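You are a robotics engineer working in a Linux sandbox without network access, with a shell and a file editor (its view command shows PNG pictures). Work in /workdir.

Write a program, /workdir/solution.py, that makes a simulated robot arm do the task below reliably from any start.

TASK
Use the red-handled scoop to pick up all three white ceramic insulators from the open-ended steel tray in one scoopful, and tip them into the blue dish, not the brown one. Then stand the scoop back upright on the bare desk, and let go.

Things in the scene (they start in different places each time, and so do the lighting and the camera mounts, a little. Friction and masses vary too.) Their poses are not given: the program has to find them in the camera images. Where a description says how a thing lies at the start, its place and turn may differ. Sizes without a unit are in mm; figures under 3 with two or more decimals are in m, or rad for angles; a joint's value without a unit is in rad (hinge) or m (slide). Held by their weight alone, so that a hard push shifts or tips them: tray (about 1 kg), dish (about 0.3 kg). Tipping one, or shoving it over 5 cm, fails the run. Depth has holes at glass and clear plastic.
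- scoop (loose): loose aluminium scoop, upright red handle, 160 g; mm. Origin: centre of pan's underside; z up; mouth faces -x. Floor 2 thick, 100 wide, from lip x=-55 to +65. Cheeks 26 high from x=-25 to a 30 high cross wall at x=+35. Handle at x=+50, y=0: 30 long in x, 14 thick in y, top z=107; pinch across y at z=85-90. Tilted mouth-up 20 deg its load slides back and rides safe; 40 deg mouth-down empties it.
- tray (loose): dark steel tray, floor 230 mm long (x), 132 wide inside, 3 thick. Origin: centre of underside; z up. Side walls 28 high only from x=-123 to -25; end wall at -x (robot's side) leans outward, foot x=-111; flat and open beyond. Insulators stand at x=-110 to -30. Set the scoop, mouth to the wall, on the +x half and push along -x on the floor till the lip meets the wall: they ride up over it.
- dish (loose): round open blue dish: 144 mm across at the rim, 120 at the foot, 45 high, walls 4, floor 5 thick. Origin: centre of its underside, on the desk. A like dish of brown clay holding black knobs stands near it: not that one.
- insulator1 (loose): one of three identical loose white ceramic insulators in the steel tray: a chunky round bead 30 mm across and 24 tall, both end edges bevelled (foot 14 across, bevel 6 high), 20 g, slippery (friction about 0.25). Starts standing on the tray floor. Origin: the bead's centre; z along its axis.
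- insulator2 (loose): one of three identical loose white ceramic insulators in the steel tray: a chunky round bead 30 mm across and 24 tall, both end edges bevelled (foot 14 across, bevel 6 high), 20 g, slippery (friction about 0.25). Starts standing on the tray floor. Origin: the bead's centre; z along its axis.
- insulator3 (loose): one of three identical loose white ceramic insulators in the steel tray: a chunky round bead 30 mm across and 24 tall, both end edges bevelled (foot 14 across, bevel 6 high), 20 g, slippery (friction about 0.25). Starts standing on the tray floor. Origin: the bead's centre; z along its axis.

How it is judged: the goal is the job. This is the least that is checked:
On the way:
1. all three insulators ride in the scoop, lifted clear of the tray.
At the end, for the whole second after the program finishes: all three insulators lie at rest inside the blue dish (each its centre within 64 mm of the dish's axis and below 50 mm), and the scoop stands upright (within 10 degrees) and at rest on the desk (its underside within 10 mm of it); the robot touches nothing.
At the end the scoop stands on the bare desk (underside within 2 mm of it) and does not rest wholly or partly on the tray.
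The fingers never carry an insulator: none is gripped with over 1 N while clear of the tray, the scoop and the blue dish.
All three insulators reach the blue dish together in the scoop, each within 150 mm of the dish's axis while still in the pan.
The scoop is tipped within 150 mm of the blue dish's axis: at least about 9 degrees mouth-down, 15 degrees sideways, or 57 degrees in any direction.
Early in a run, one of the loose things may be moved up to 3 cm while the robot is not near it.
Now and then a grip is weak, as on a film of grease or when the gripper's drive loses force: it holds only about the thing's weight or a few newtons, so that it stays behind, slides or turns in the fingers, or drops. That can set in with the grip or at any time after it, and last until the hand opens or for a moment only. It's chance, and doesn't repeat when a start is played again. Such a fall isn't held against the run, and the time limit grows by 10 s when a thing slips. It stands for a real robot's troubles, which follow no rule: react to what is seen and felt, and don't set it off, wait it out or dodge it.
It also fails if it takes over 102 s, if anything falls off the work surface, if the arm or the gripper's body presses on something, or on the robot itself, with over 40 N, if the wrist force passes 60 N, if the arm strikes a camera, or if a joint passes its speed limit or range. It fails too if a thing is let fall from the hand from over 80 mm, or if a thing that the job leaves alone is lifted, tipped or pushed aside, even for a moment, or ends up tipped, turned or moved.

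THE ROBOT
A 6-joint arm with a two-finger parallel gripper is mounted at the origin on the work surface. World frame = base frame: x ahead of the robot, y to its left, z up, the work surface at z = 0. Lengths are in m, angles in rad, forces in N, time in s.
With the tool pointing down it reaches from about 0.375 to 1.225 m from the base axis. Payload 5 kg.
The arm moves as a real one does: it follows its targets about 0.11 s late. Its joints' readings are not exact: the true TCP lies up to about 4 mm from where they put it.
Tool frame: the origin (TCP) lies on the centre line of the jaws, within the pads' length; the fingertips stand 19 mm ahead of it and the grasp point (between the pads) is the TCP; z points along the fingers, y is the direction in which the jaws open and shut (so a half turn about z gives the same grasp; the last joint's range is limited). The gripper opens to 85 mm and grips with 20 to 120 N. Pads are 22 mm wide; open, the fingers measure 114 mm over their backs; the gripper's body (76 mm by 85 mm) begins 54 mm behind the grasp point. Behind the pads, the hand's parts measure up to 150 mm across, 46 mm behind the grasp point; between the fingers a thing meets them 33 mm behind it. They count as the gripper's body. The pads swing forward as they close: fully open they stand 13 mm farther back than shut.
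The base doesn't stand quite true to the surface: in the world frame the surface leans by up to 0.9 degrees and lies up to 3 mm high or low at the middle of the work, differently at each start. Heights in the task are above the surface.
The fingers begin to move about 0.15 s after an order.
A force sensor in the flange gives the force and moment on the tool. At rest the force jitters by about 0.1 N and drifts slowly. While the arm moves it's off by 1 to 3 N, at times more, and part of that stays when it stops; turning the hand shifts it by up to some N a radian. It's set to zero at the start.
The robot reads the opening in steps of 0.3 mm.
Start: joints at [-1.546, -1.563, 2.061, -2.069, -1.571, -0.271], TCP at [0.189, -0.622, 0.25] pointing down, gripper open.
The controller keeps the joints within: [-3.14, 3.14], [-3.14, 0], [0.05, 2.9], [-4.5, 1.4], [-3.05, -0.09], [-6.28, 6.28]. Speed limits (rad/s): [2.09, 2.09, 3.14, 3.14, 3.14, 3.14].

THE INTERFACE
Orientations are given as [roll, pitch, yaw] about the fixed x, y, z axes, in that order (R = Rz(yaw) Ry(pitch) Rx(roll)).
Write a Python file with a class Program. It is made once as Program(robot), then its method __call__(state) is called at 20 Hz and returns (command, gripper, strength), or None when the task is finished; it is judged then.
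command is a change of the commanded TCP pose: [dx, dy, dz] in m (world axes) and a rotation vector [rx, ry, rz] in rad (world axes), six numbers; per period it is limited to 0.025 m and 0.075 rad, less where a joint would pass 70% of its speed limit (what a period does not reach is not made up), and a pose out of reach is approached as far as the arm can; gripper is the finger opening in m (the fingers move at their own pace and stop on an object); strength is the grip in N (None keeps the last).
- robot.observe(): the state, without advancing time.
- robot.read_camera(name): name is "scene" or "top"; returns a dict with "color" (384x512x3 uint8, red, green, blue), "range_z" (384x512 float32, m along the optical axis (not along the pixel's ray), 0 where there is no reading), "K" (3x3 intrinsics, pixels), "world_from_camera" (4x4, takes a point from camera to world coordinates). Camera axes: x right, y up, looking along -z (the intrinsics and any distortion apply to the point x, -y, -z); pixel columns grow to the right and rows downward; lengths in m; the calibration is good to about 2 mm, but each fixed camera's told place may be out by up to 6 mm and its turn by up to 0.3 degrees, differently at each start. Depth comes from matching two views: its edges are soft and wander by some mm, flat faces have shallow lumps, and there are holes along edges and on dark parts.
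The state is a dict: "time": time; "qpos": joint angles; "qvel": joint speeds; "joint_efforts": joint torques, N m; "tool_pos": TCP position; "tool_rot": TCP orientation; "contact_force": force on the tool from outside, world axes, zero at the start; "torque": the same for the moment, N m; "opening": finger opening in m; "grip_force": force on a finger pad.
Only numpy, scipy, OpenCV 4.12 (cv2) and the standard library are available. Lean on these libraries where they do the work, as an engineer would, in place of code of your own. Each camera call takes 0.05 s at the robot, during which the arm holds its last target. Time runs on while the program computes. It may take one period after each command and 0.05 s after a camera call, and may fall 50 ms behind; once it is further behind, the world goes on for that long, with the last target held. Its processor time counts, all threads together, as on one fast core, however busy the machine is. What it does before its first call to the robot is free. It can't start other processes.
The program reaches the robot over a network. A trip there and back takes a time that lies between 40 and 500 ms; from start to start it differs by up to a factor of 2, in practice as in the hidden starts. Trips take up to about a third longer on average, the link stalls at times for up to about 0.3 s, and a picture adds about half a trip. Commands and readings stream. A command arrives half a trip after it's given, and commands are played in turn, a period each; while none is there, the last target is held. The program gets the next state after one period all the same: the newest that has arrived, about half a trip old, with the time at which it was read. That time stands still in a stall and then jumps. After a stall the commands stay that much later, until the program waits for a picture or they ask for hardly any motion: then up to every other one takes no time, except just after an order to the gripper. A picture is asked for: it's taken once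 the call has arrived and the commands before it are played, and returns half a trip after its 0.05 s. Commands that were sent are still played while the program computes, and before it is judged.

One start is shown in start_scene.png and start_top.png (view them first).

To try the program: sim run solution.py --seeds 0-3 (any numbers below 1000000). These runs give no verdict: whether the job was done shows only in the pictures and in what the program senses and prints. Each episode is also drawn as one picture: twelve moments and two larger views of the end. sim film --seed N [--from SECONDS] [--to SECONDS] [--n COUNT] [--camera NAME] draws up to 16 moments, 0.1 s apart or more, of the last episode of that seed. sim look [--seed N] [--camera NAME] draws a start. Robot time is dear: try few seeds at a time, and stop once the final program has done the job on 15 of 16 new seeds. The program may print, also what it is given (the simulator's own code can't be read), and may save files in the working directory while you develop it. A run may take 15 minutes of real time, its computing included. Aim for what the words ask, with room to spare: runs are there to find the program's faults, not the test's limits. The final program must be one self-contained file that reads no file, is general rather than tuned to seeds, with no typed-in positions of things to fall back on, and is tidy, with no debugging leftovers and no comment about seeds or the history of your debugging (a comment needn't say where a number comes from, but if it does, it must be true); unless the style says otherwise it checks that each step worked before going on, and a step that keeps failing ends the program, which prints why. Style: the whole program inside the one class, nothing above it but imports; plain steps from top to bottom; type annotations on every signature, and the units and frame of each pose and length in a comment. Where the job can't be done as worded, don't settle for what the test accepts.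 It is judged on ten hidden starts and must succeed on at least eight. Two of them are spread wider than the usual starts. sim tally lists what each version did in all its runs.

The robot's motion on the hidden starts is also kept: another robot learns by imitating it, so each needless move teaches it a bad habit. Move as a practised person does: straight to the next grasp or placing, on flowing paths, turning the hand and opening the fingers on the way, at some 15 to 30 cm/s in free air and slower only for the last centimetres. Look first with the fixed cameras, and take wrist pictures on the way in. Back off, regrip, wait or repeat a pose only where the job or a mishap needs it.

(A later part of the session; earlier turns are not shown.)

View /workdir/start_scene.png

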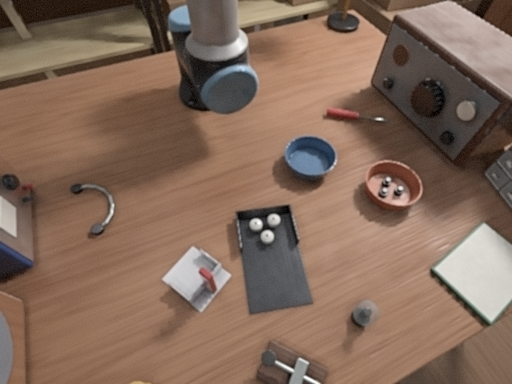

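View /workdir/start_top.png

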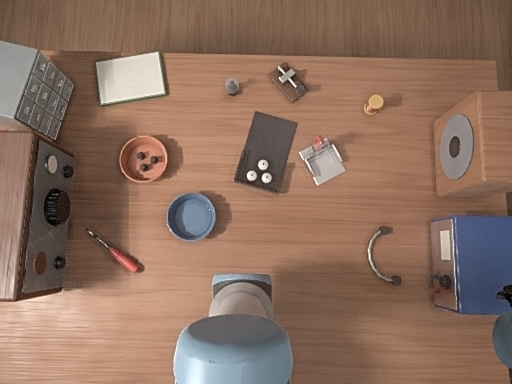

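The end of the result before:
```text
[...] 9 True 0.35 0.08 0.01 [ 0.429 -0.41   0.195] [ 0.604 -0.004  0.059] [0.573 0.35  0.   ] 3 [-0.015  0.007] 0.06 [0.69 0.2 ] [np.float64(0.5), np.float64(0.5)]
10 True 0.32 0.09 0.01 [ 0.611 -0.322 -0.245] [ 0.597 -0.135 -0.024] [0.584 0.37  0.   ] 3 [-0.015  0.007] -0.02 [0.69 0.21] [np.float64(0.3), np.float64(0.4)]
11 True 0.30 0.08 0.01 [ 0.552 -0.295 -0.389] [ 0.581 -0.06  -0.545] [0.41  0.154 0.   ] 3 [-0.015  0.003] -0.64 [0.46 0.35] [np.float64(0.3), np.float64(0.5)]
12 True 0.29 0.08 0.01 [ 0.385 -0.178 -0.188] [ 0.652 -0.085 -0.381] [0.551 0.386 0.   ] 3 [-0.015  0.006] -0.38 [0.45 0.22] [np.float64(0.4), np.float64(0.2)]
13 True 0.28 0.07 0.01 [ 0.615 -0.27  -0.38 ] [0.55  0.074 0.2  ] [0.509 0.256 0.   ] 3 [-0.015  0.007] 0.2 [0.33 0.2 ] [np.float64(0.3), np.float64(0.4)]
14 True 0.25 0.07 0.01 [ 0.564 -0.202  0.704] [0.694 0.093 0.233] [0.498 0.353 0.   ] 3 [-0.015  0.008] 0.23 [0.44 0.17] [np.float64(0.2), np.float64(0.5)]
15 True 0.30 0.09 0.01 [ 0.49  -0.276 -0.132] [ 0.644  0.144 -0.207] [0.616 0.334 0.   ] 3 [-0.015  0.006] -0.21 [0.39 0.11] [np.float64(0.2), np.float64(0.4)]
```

View /workdir/v.png

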